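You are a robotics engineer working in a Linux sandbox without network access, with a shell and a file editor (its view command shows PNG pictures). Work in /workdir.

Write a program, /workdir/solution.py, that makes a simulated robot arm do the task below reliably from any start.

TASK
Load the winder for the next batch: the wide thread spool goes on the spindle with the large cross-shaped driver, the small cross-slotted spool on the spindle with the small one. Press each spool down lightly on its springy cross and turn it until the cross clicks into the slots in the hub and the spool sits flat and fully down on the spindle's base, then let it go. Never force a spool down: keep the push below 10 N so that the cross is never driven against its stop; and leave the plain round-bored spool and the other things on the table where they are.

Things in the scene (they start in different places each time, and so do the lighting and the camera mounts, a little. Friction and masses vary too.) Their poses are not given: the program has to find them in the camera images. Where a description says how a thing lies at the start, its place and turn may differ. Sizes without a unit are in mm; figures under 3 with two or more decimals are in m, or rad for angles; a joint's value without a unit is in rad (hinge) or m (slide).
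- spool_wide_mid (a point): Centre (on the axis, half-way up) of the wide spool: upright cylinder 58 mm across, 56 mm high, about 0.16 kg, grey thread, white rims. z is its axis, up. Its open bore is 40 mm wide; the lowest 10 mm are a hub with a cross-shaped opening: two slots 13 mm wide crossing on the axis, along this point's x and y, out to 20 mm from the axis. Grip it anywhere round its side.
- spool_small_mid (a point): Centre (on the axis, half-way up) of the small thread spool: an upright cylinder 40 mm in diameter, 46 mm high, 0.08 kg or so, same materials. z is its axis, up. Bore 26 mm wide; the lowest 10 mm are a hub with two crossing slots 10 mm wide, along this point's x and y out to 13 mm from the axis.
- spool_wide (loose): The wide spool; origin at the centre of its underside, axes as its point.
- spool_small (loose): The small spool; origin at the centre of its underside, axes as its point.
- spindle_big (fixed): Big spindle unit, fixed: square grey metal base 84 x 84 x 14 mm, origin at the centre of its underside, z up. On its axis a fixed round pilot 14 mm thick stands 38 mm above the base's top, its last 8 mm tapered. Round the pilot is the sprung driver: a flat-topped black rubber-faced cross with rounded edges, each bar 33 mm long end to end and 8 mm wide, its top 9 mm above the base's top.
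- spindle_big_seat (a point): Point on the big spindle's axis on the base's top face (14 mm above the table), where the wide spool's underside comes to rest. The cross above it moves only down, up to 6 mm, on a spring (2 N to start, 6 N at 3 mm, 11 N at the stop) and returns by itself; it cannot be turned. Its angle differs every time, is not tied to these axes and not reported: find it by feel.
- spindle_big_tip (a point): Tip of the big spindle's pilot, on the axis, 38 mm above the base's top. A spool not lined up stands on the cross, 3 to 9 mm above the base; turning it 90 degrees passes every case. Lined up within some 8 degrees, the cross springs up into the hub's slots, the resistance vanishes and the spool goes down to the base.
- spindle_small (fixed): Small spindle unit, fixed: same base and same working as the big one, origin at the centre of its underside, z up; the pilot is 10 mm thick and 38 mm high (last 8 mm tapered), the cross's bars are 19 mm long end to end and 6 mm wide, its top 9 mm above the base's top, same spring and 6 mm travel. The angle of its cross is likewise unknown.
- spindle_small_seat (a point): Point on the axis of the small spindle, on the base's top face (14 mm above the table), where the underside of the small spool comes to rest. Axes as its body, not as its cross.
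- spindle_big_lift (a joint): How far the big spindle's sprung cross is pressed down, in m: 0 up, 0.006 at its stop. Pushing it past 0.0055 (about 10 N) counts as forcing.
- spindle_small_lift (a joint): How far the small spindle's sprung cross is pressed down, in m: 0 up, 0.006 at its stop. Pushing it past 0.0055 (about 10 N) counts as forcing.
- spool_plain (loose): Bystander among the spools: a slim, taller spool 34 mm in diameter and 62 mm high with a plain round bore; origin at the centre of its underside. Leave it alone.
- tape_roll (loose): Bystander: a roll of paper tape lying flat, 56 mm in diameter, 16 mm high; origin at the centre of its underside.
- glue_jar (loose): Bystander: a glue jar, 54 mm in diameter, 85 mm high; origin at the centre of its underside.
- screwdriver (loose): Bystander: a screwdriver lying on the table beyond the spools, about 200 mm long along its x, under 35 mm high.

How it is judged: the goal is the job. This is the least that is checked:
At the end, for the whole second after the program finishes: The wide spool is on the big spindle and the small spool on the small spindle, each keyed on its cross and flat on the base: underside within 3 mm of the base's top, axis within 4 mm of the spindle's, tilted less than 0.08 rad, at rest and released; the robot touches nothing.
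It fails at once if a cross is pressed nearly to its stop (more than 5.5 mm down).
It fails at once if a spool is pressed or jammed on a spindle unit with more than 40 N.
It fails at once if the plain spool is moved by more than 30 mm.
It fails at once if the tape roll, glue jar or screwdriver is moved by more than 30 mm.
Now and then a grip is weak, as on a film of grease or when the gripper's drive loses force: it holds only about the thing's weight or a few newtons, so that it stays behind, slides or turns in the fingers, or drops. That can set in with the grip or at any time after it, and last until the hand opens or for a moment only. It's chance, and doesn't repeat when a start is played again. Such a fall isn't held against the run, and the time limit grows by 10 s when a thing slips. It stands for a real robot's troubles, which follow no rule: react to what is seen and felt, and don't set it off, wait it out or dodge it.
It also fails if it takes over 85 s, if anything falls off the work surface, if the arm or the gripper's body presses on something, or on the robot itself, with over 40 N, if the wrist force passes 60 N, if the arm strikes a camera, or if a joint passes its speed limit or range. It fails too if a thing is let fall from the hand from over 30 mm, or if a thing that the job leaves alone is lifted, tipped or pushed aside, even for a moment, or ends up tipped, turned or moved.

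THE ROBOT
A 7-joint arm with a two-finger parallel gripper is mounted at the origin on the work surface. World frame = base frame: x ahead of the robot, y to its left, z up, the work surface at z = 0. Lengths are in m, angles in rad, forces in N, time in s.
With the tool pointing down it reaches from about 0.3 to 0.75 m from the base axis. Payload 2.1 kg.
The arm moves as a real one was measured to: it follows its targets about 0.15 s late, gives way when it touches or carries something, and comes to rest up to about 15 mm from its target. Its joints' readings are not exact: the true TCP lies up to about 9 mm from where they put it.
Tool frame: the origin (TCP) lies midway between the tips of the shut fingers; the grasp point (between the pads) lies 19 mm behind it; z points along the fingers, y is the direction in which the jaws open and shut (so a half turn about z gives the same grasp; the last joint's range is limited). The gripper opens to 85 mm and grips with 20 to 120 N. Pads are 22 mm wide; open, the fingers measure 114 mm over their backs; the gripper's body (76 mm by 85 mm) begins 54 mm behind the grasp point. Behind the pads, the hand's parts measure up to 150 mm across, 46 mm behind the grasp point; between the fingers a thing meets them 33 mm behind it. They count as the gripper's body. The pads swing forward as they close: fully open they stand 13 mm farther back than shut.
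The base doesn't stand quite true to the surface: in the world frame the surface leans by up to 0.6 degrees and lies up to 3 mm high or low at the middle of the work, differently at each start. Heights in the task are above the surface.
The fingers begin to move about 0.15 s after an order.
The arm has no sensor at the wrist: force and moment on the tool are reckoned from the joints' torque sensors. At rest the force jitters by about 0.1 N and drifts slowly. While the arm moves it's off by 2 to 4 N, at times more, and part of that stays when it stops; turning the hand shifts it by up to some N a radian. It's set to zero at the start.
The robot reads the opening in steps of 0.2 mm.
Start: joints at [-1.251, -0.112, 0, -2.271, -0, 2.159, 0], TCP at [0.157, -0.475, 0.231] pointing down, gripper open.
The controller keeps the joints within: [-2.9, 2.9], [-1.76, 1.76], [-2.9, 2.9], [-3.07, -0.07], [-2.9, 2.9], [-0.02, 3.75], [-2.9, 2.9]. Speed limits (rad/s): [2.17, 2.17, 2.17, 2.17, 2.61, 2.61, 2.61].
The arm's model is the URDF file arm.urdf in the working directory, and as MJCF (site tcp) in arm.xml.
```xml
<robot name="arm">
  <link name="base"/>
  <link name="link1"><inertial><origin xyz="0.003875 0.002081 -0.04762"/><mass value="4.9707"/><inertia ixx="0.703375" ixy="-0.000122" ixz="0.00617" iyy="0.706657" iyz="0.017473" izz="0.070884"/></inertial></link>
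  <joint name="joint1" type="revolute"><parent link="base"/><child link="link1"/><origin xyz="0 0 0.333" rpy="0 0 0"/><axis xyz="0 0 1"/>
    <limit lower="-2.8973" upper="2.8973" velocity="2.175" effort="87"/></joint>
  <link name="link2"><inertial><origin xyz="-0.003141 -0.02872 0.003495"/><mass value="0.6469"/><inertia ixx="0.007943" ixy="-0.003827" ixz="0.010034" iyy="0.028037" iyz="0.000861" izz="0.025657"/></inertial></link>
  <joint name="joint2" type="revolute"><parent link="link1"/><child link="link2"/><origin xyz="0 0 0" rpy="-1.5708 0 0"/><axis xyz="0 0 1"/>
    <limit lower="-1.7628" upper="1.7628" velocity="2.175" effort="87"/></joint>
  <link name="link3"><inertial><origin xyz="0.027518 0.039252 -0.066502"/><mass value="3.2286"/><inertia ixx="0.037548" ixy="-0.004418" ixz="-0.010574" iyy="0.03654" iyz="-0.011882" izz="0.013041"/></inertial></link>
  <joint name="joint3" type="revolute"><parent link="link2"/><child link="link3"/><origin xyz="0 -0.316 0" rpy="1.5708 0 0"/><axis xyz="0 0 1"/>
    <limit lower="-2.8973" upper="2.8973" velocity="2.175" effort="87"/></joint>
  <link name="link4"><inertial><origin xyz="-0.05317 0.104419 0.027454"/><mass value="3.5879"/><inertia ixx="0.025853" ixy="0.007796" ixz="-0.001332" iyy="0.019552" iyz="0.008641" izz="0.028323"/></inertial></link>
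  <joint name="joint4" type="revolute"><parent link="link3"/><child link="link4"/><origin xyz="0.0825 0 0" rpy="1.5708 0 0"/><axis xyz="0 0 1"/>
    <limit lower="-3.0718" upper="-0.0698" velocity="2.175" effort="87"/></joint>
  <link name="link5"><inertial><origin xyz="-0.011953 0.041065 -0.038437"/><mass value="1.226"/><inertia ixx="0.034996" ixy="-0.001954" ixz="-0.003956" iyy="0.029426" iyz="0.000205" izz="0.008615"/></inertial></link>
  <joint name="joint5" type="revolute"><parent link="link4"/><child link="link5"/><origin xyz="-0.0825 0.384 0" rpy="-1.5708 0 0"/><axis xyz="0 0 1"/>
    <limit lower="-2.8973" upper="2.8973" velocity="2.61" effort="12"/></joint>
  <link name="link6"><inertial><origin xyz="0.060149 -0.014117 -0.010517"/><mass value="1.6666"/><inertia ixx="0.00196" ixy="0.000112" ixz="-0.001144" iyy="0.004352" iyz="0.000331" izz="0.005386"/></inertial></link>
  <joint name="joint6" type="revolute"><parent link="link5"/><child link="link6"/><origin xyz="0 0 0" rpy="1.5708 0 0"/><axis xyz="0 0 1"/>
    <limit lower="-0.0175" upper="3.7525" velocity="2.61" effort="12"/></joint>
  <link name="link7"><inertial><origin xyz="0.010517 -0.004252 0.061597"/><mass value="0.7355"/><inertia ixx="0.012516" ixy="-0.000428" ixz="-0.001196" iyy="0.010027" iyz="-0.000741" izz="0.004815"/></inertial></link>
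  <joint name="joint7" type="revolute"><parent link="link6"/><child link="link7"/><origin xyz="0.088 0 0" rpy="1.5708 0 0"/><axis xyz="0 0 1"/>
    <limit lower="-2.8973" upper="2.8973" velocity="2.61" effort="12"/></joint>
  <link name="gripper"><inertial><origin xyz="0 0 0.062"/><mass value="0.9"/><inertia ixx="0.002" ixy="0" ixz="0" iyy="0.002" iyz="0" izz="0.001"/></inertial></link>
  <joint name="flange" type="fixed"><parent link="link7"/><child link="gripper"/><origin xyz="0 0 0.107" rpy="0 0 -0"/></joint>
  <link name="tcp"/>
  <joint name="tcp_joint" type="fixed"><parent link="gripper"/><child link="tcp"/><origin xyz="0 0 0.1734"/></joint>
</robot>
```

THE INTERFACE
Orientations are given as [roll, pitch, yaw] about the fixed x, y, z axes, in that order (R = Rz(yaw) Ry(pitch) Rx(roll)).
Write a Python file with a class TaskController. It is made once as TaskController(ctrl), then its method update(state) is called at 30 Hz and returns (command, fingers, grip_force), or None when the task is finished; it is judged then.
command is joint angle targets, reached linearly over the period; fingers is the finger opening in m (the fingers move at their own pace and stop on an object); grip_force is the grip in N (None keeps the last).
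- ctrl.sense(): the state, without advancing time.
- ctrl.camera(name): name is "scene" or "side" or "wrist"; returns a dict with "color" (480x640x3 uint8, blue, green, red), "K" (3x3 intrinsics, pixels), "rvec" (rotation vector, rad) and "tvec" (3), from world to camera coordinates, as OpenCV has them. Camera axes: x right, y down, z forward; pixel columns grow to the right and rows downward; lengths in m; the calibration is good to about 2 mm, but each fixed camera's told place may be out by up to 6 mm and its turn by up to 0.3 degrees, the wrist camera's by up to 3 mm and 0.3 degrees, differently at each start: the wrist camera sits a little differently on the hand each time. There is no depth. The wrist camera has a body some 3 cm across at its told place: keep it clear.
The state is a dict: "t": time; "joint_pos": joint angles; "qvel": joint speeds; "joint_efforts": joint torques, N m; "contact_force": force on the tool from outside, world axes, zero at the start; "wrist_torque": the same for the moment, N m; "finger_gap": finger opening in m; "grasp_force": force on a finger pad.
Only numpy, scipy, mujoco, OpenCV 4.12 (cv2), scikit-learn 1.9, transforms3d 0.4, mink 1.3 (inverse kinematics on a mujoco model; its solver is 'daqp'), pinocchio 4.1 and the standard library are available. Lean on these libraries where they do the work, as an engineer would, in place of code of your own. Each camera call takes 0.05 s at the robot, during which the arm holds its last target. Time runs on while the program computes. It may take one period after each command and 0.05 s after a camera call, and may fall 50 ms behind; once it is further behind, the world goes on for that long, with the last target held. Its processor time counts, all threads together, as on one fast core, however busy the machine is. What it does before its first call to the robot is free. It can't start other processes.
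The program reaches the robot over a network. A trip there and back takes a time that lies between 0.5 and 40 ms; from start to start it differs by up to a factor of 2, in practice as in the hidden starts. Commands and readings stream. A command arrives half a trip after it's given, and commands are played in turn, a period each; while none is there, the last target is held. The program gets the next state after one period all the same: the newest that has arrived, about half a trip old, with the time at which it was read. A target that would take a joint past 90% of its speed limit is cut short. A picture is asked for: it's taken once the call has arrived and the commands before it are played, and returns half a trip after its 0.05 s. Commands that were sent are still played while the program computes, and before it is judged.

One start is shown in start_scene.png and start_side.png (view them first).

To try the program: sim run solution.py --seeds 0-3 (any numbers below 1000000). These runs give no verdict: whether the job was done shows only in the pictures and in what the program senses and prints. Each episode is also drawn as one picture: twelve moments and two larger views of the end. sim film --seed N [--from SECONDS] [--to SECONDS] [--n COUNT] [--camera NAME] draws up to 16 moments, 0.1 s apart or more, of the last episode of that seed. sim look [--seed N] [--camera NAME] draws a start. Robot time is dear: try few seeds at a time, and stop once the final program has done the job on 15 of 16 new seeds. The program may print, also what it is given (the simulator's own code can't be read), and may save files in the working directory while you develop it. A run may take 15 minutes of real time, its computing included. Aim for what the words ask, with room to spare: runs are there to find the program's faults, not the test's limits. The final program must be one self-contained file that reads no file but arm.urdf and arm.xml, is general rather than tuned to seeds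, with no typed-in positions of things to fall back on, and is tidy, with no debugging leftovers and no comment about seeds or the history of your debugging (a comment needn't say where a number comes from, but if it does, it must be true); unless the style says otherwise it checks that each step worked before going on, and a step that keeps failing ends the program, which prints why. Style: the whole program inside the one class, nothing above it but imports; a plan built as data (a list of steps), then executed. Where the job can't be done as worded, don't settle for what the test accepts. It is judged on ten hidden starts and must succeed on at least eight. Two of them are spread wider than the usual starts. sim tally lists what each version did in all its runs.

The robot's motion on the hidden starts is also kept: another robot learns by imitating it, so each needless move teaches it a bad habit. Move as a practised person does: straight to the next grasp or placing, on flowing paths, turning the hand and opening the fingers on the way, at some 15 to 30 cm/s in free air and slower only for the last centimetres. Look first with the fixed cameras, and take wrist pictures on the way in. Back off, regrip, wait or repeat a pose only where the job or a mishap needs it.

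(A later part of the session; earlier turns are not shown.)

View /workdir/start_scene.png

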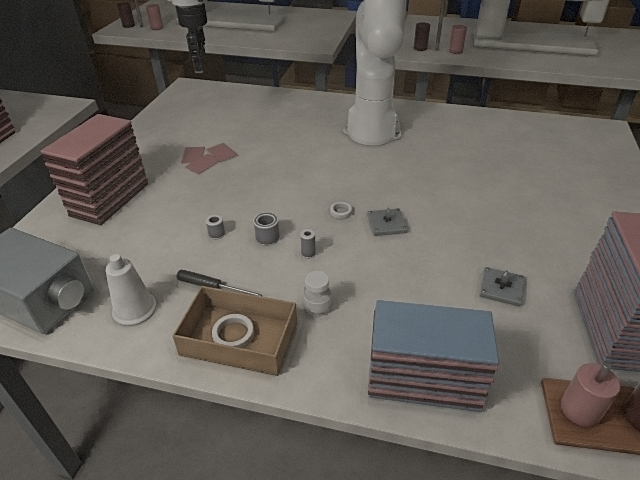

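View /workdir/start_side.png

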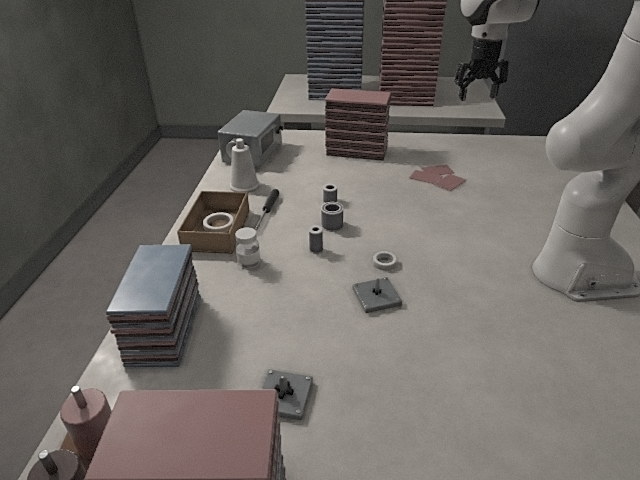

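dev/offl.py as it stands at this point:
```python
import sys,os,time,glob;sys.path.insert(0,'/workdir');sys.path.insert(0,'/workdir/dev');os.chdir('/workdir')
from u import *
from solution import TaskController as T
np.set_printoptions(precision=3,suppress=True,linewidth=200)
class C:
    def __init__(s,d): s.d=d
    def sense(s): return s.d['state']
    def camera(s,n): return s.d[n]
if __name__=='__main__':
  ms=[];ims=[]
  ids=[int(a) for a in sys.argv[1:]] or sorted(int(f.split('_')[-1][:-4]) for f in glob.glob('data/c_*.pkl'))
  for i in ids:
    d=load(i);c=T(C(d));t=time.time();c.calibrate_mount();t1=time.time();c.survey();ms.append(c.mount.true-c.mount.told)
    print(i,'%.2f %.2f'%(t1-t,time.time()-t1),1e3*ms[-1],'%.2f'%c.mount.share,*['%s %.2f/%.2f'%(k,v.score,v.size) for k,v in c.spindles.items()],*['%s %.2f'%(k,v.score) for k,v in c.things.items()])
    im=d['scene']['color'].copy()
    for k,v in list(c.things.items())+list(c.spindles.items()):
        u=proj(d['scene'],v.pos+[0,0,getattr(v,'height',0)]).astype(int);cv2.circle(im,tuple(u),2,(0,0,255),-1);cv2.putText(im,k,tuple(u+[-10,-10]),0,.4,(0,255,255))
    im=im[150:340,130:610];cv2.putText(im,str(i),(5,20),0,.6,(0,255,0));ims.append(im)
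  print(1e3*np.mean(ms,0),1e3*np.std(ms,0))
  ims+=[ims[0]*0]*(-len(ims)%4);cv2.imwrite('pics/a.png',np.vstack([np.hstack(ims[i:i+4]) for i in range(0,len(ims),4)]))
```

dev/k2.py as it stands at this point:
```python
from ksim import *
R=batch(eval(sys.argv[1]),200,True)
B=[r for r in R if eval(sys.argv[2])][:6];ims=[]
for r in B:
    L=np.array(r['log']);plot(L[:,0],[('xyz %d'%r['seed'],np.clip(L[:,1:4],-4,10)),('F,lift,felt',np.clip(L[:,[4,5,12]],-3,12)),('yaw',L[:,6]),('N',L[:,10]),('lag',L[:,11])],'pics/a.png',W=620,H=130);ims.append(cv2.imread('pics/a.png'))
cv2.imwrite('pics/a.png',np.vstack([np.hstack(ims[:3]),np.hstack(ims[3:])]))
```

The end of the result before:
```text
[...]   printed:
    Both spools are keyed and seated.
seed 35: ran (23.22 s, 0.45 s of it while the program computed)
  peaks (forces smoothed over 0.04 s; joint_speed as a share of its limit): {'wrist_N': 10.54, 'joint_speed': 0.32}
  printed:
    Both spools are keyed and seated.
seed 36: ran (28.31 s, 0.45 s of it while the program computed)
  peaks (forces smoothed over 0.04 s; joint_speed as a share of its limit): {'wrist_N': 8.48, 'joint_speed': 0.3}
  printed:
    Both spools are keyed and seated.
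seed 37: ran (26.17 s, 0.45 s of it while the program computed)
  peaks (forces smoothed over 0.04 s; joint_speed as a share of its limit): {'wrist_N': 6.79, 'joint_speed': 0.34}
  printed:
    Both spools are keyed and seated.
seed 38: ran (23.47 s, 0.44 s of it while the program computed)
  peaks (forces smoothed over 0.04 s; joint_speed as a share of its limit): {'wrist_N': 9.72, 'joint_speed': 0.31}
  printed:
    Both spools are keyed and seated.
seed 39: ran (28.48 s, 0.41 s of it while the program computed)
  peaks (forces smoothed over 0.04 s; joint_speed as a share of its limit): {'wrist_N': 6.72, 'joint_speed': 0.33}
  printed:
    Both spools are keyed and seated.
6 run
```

```bash
cd /workdir/dev; python - <<'EOF'
from offl import *
c=T(C(load(29)));c.calibrate_mount();print(c.mount.told,c.axes)
EOF
cd ..; grep -n '"""\|#' solution.py | cut -c1-170
```

```text
[-0.071  0.019 -0.142] [[ 0.314 -0.949 -0.   ]
 [-0.949 -0.314  0.001]
 [-0.001 -0.    -1.   ]]
13:    """Loads two thread spools on their spindles, keying each on its cross by feel.
19:    """
22:        """A step's check did not pass."""
25:        """The spool is firmly held but did not get onto the pilot."""
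31:    # Edges of a spool: (radius, height, brightening outwards?, from, to), where from and
32:    # to bound the cosine of the angle between the outward normal and the way to the camera.
33:    # Close rings can be made out only when the spool is between the fingers. An edge that
34:    # may brighten either way is listed once for each.
46:    # Round tops as the fixed cameras see them: radius, height, (edge radius, weight) pairs.
57:    # The arm's impedance (per joint, and at the flange) and joint friction, fitted to logged runs.
64:    LAG, SAG = 0.112, 1.5  # delay in s, and the downward force in N that the unloaded arm gives way to
68:    PRESS = ([0.001, 0.0033], [5.8, 3.0])  # depths of the cross, and the force that ends a press there
101:    # ------------------------------------------------------------------ the plan
104:        """Five steps per spool, the spools in the order that makes the shorter route."""
114:        """Executes the plan, going back to an earlier step for that spool when one fails."""
140:    # ------------------------------------------------------------------ the steps
143:        """Goes to the spool, corrects by wrist pictures on the way down, and grips it."""
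180:        """Brings the spool over its spindle's pilot, watching that it stays in the hand."""
198:        """Lowers the spool over the pilot to just above the cross, and zeroes the felt force."""
229:        """Presses the spool lightly on the cross and turns it until the cross lets it down.
232:        """
252:        """Goes down until the spool bears on the cross or the base.
256:        """
269:        """Turns the spool on the cross; tells if the push vanished, it sank or it caught.
274:        """
307:        """Lets go and, as the hand rises, checks that the spool sits down on the base."""
319:    # ------------------------------------------------------------------ recovery
322:        """Sets a spool that is still between the fingers down, on its spindle or a free place."""
352:        """Finds a spool that was let go or lost: under the wrist camera, else by the fixed ones."""
369:        """Looks for the spool below where it was last known, on its spindle or on the table."""
380:    # ------------------------------------------------------------------ parts of steps
387:        """Waits for the condition, minding the grip on a held spool; tells if it came about."""
414:        """How far the underside of the held spool is above its spindle's base."""
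435:        """Measures the spool's place in the hand and checks that it has not slid."""
442:        """Aims the spool at its spindle from one picture of both; tells if the spindle was seen."""
451:    # ------------------------------------------------------------------ choosing poses
454:        """(place, radius, top) of everything standing on the table except one thing."""
463:        """A height that clears the pilots and all that stands near the way to the goal."""
470:        """The nearest place on the table with room for the spool and the fingers."""
484:        """Room between the open fingers and the nearest obstacle, for each yaw."""
503:        """The yaw from which a quarter turn keeps the wrist camera on the robot's side."""
507:        """The yaw with room for the fingers that adds the least turning.
510:        """
519:    # ------------------------------------------------------------------ motion
529:        """Where the working point is now."""
539:        """Lays a smooth move over those under way, so that this part ends at the target."""
548:        """Drops the moves under way and comes to rest, quickly in height and gently sideways."""
554:        """One flowing move to above a place; from low down it rises before it goes sideways."""
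578:        """Advances the reference and returns the joint targets that make the soft arm follow it.
583:        """
617:    # ------------------------------------------------------------------ pictures
620:        """A picture with its camera's pose, as brightness and, for the wrist, as blueness."""
652:    # ------------------------------------------------------------------ fixed cameras
655:        """The log picture laid out on a map of the level at this height."""
663:        """Edge directions on a plan view, shrunk where the edge is fainter than given."""
670:        """How much darker than their surroundings spots of this size are, from 0 to 1."""
703:        """The best place within reach by both cameras' maps, outside the taken discs.
706:        """
721:        """How dark three arms of a cross are where only the big cross reaches."""
730:        """Finds the spindles, the spools and the bystanders with the two fixed cameras."""
760:    # ------------------------------------------------------------------ wrist camera
763:        """1 where the picture shows the table, 0 where the hand or the given spool is in the way."""
784:        """Pixels of edge points, and the unit image directions in which the picture brightens."""
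792:        """For each shift of pos and each edge point, from -1 to 1: is there such an edge?"""
800:        """The shift of pos at which the most edge points lie on edges, and its score."""
805:        """Fits the pose of an edge model to the picture, held to pos by the given spreads.
808:        """
842:        """Finds where the wrist camera really sits on the hand, from the open finger pads."""
870:        """Updates the spool's place from a wrist picture, if it is within reach of where expected."""
889:        """Updates the place of a spool between the fingers, which may have slid along its axis.
892:        """
906:        """Finds how a spool that was let go on its pilot stands there; unkeyed, it may lean far."""
925:        """The base's outline: the foot of each side that faces the camera, else its top."""
934:        """Updates the place of the spool's spindle from the outline of its bluish base.
937:        """
```

```bash
cd /workdir; sim run solution.py --seeds 40-45 | grep -v drawn; sim tally | tail -8; python - <<'EOF'
import cv2,glob,numpy as np
ims=[]
for s in range(30,46):
    f=sorted(glob.glob(f'pics/film_*_{s}.png'))[-1];I=cv2.imread(f)[675:,600:][170:400,100:520];I=cv2.convertScaleAbs(cv2.resize(I,None,fx=1.15,fy=1.15,interpolation=cv2.INTER_CUBIC),alpha=1.4);cv2.putText(I,str(s),(5,22),0,.7,(0,255,255),2);ims.append(I)
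cv2.imwrite('pics/a.png',np.vstack([np.hstack(ims[i:i+4]) for i in range(0,16,4)]))
EOF
```

View /workdir/pics/a.png

```text
seed 40: ran (7.7 s, 0.45 s of it while the program computed)
  peaks (forces smoothed over 0.04 s; joint_speed as a share of its limit): {'wrist_N': 3.72, 'joint_speed': 0.29}
  printed:
    carry, small spool: the grip is fading
    Stopped: the small spool is not standing anywhere in sight
seed 41: ran (28.81 s, 0.43 s of it while the program computed)
  peaks (forces smoothed over 0.04 s; joint_speed as a share of its limit): {'wrist_N': 6.12, 'joint_speed': 0.46}
  printed:
    carry, wide spool: the grip is fading
    Both spools are keyed and seated.
seed 42: ran (22.08 s, 0.47 s of it while the program computed)
  peaks (forces smoothed over 0.04 s; joint_speed as a share of its limit): {'wrist_N': 4.9, 'joint_speed': 0.41}
  printed:
    Both spools are keyed and seated.
seed 43: ran (22.12 s, 0.47 s of it while the program computed)
  peaks (forces smoothed over 0.04 s; joint_speed as a share of its limit): {'wrist_N': 8.26, 'joint_speed': 0.37}
  printed:
    Both spools are keyed and seated.
seed 44: ran (26.52 s, 0.45 s of it while the program computed)
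  peaks (forces smoothed over 0.04 s; joint_speed as a share of its limit): {'wrist_N': 7.28, 'joint_speed': 0.41}
  printed:
    Both spools are keyed and seated.
seed 45: ran (25.59 s, 0.44 s of it while the program computed)
  peaks (forces smoothed over 0.04 s; joint_speed as a share of its limit): {'wrist_N': 6.82, 'joint_speed': 0.32}
  printed:
    Both spools are keyed and seated.
6 run
version 6, dev/logged.py: 1 runs, on seeds 0; peak wrist force 6 N, highest fall 0 mm, largest shift of a thing to be left alone 0 mm
version 7, dev/logged.py: 6 runs, on seeds 1-6; peak wrist force 28 N, highest fall 1 mm, largest shift of a thing to be left alone 0 mm
version 8, dev/logged.py: 8 runs, on seeds 7-14; peak wrist force 6 N, highest fall 0 mm, largest shift of a thing to be left alone 0 mm
version 9, dev/logged.py: 8 runs, on seeds 15-22; peak wrist force 12 N, highest fall 13 mm, largest shift of a thing to be left alone 0 mm
version 10, dev/logged.py: 3 runs, on seeds 16,21-22; peak wrist force 18 N, highest fall 1 mm, largest shift of a thing to be left alone 0 mm
version 11, dev/logged.py: 4 runs, on seeds 23-26; peak wrist force 10 N, highest fall 0 mm, largest shift of a thing to be left alone 0 mm
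version 12, dev/logged.py: 4 runs, on seeds 26-29; peak wrist force 10 N, highest fall 0 mm, largest shift of a thing to be left alone 0 mm
version 13, solution.py as it stands: 16 runs, on seeds 30-45; peak wrist force 10 N, highest fall 16 mm, largest shift of a thing to be left alone 0 mm
```

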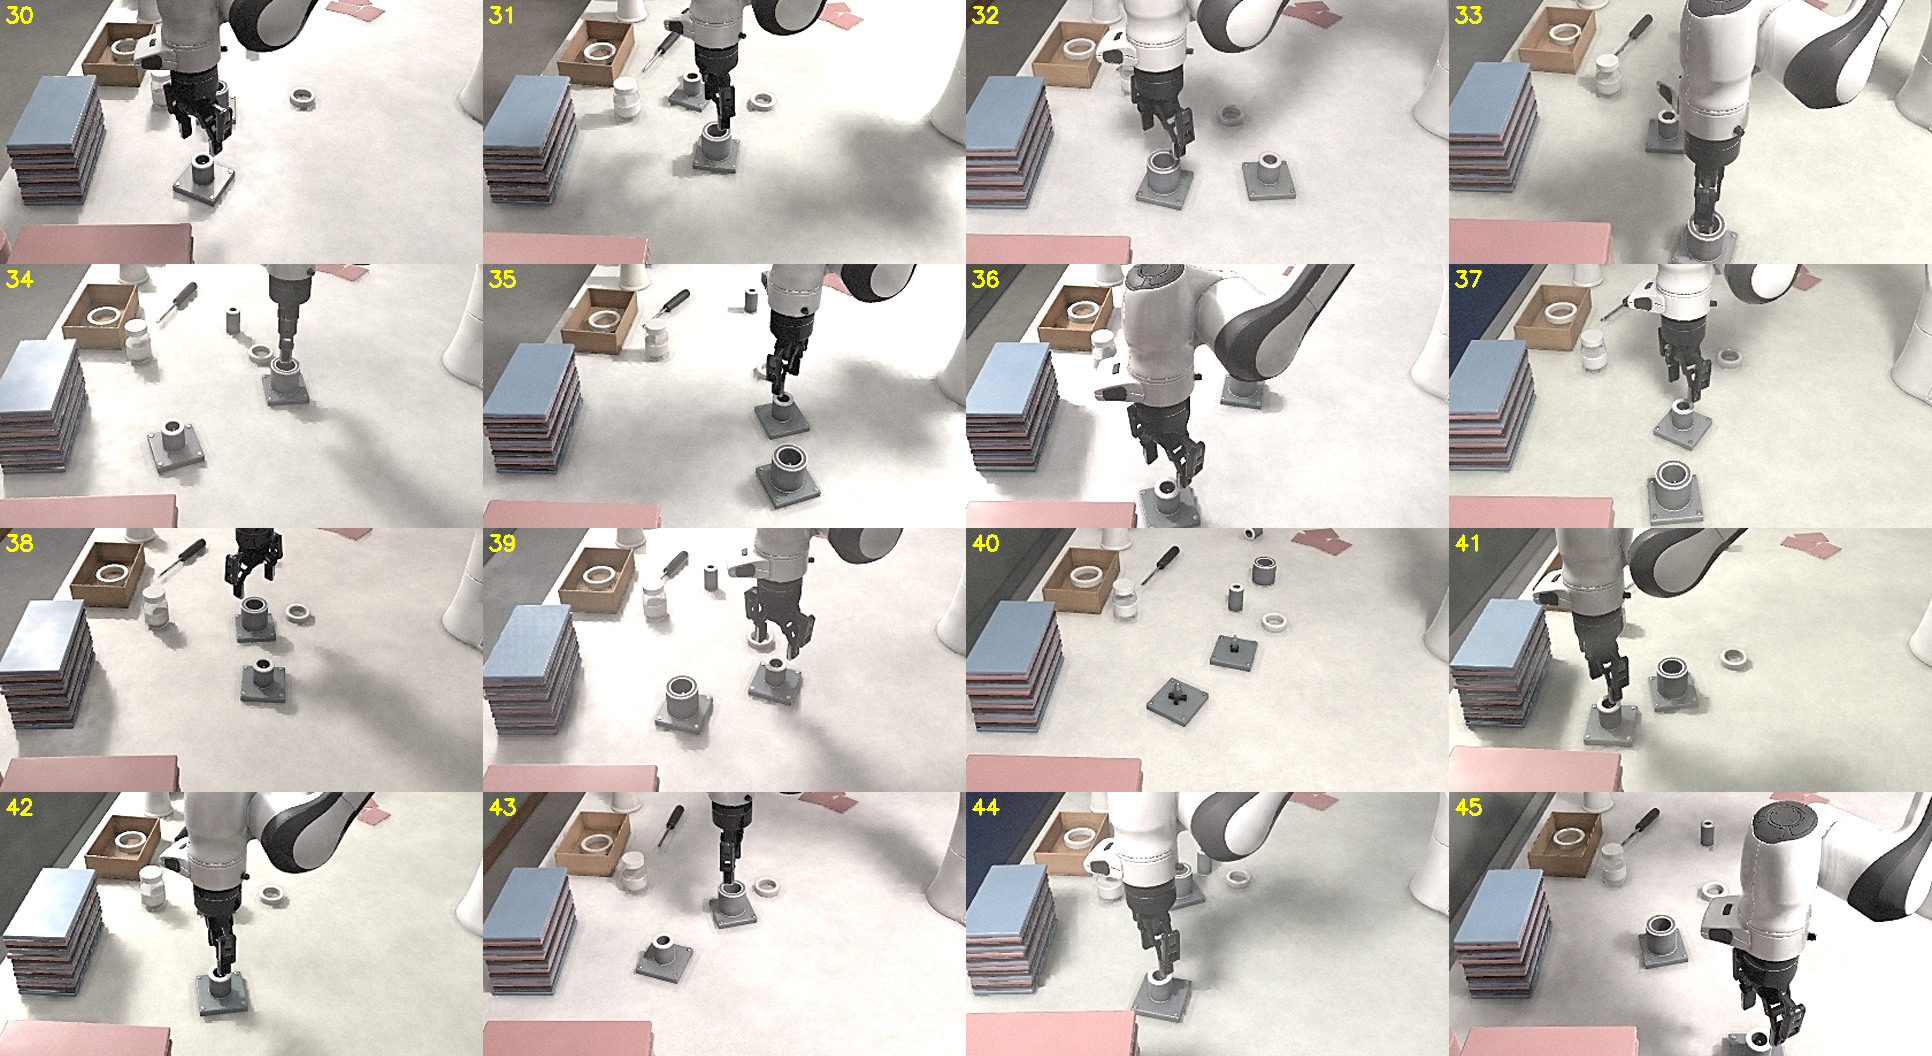

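```bash
cd /workdir; sim film --seed 40 --from 3.2 --to 4.8 --n 16 --camera wrist; sim film --seed 43 --from 9 --to 15 --n 12 --camera wrist; ls -t pics | head -3; python - <<'EOF'
import cv2,glob,numpy as np
ims=[]
for s in (43,34,32):
    f=sorted(glob.glob(f'pics/film_5?_{s}.png'))[0];I=cv2.imread(f)[675:,600:];x={43:(225,290),34:(215,280),32:(330,275)}[s];ims.append(cv2.resize(I[x[1]-10:x[1]+70,x[0]:x[0]+80],None,fx=6,fy=6,interpolation=cv2.INTER_CUBIC))
cv2.imwrite('pics/a.png',np.hstack(ims))
EOF
```

View /workdir/pics/a.png

```text
picture: /workdir/pics/part_1_40.png
picture: /workdir/pics/part_2_43.png
part_2_43.png
part_1_40.png
a.png
Traceback (most recent call last):
  File "<stdin>", line 4, in <module>
IndexError: list index out of range
```

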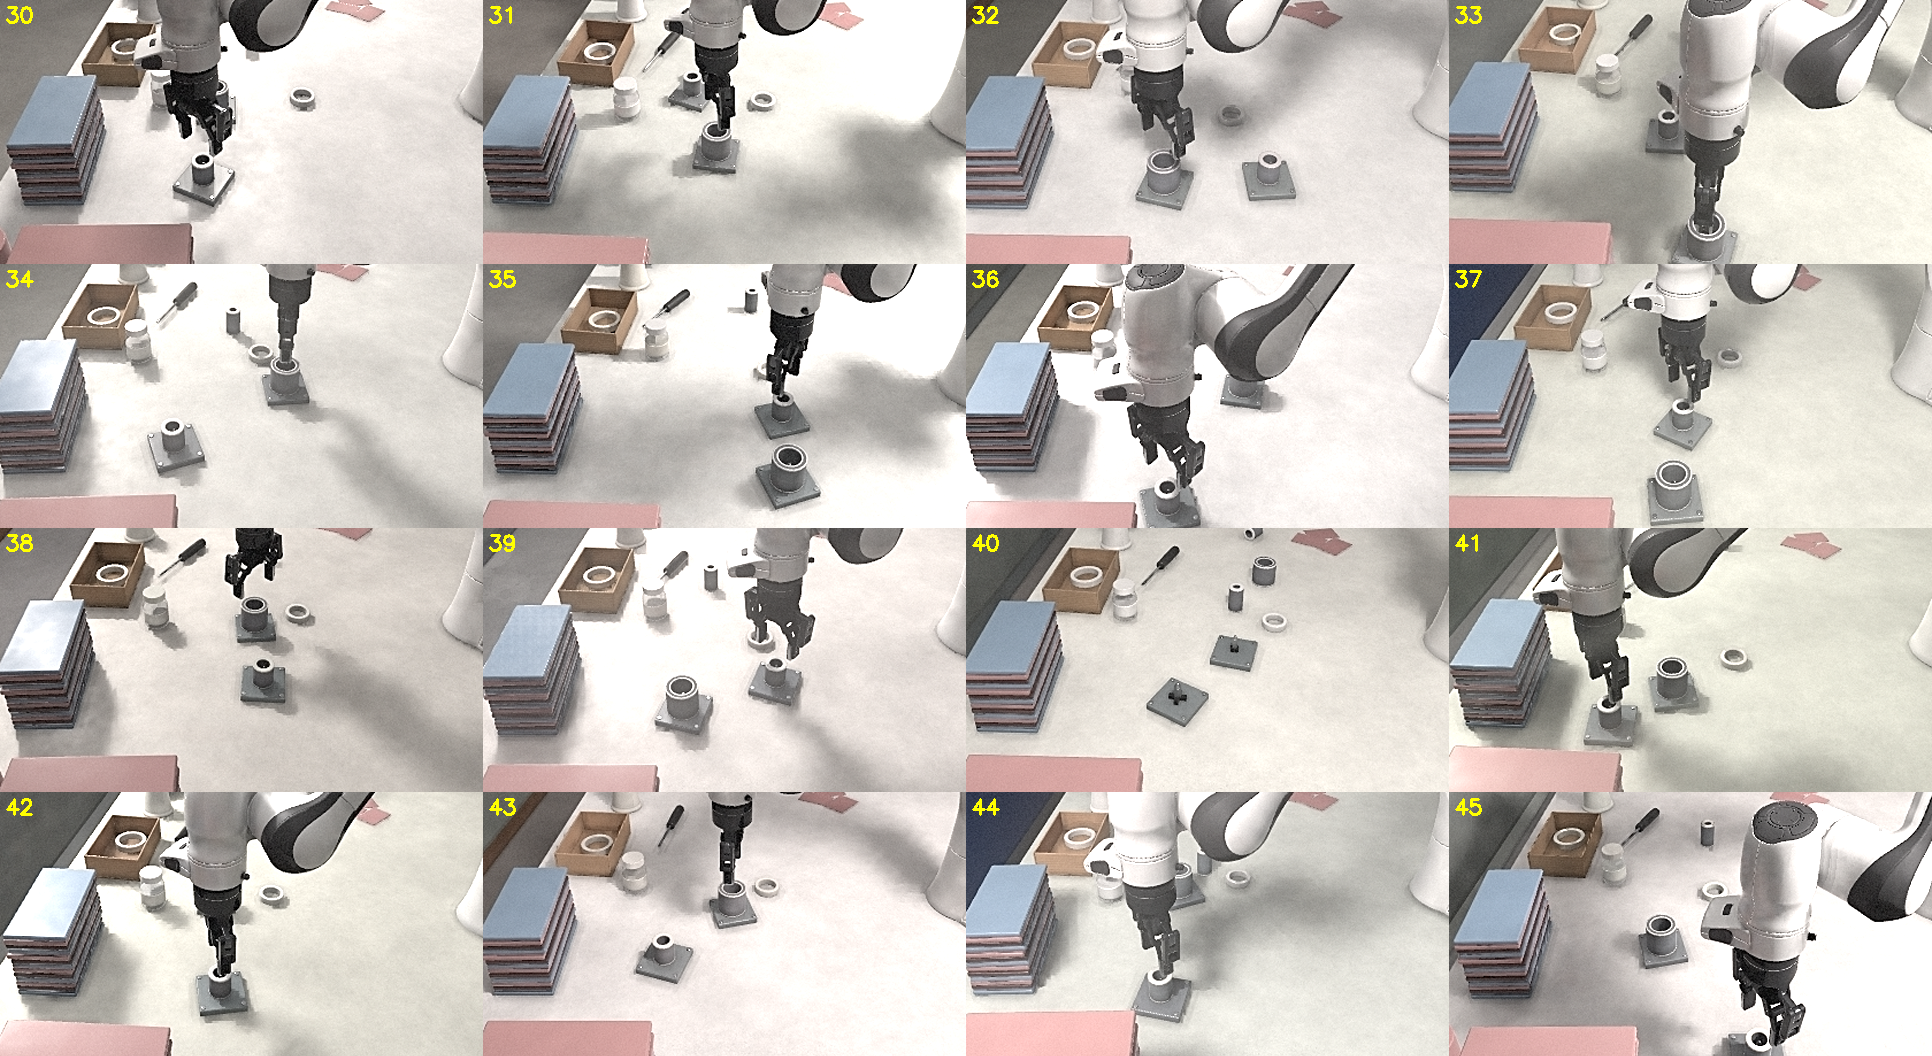

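View /workdir/pics/part_1_40.png

View /workdir/pics/part_2_43.png

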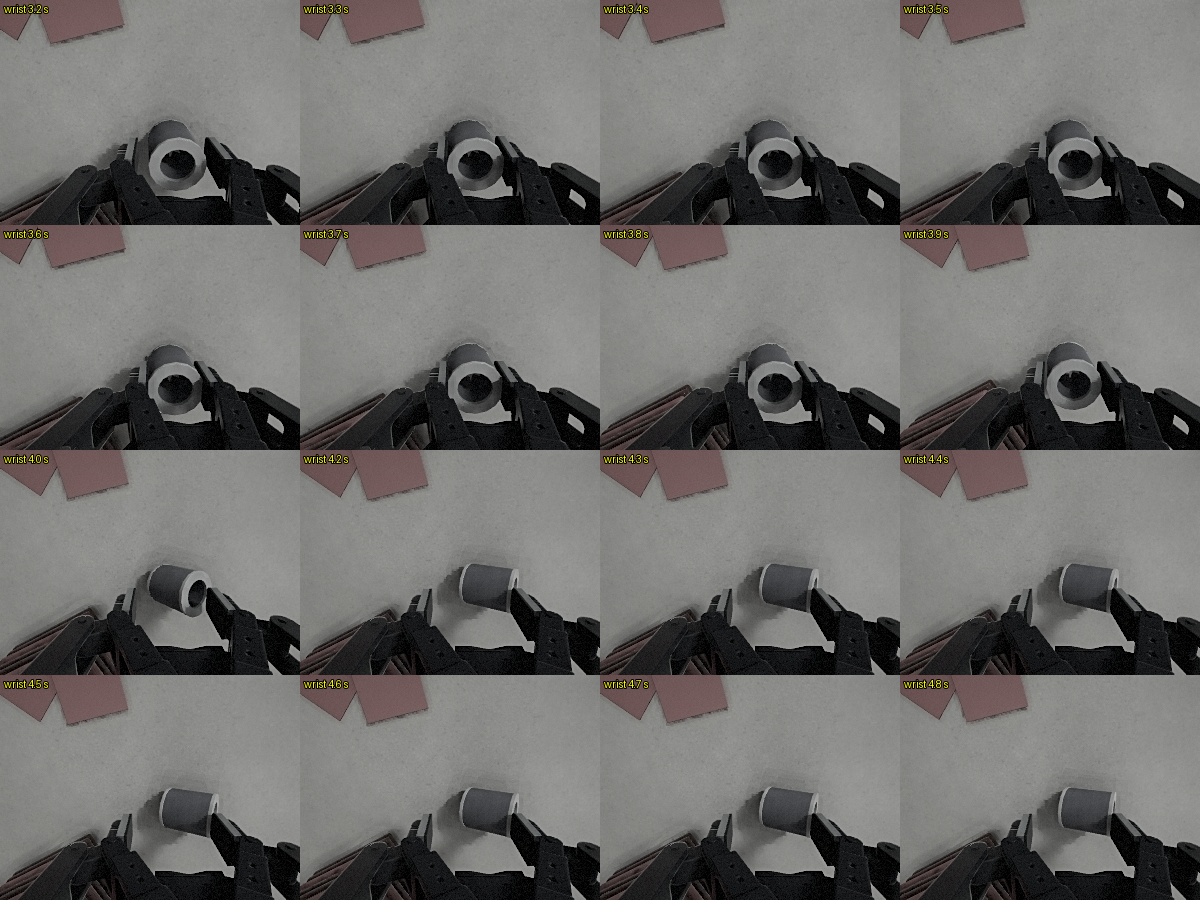

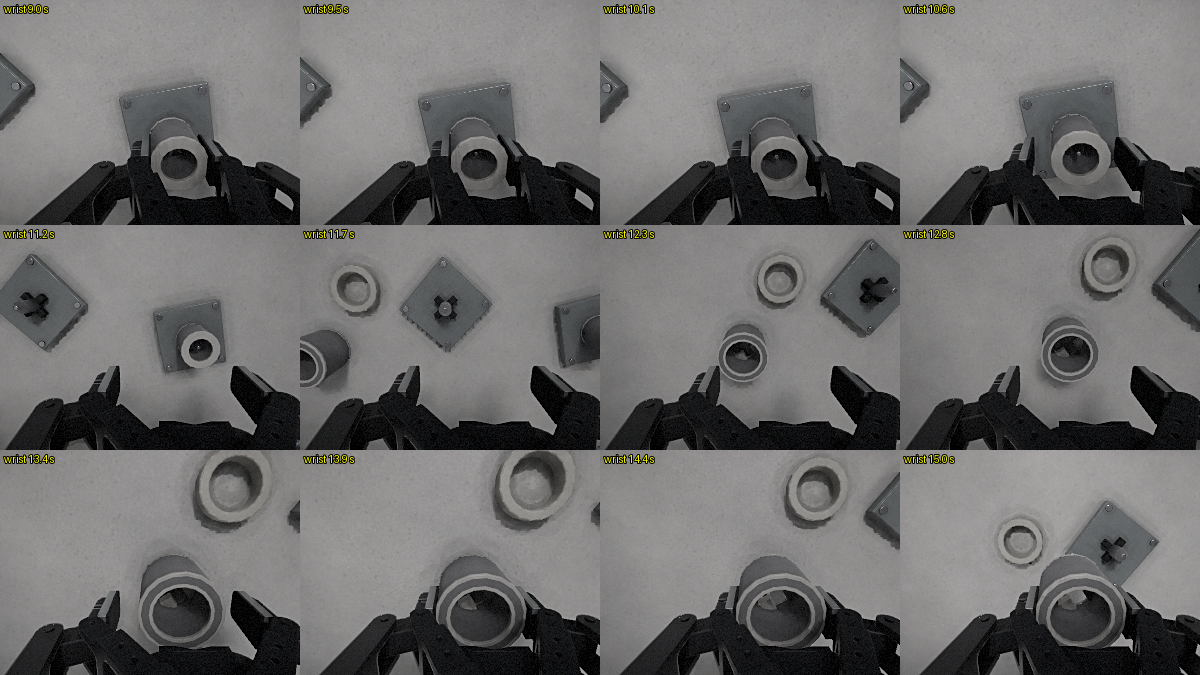

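```bash
cd /workdir; sim tally | tail -2; head -12 solution.py; grep -niE "seed|debug|todo|pickle|open\(" solution.py; grep -n "print(" solution.py; grep -nE "^[^ ]" solution.py
```

```text
version 12, dev/logged.py: 4 runs, on seeds 26-29; peak wrist force 10 N, highest fall 0 mm, largest shift of a thing to be left alone 0 mm
version 13, solution.py as it stands: 16 runs, on seeds 30-45; peak wrist force 10 N, highest fall 16 mm, largest shift of a thing to be left alone 0 mm
from collections import deque
from types import SimpleNamespace

import cv2
import mink
import mujoco
import numpy as np
from scipy.optimize import least_squares
from scipy.spatial.transform import Rotation


class TaskController:
125:                    print(f"{step.__name__}, {spool.name} spool: {failure}")
135:            print("Both spools are keyed and seated.")
137:            print(f"Stopped: {failure}")
1:from collections import deque
2:from types import SimpleNamespace
4:import cv2
5:import mink
6:import mujoco
7:import numpy as np
8:from scipy.optimize import least_squares
9:from scipy.spatial.transform import Rotation
12:class TaskController:
```

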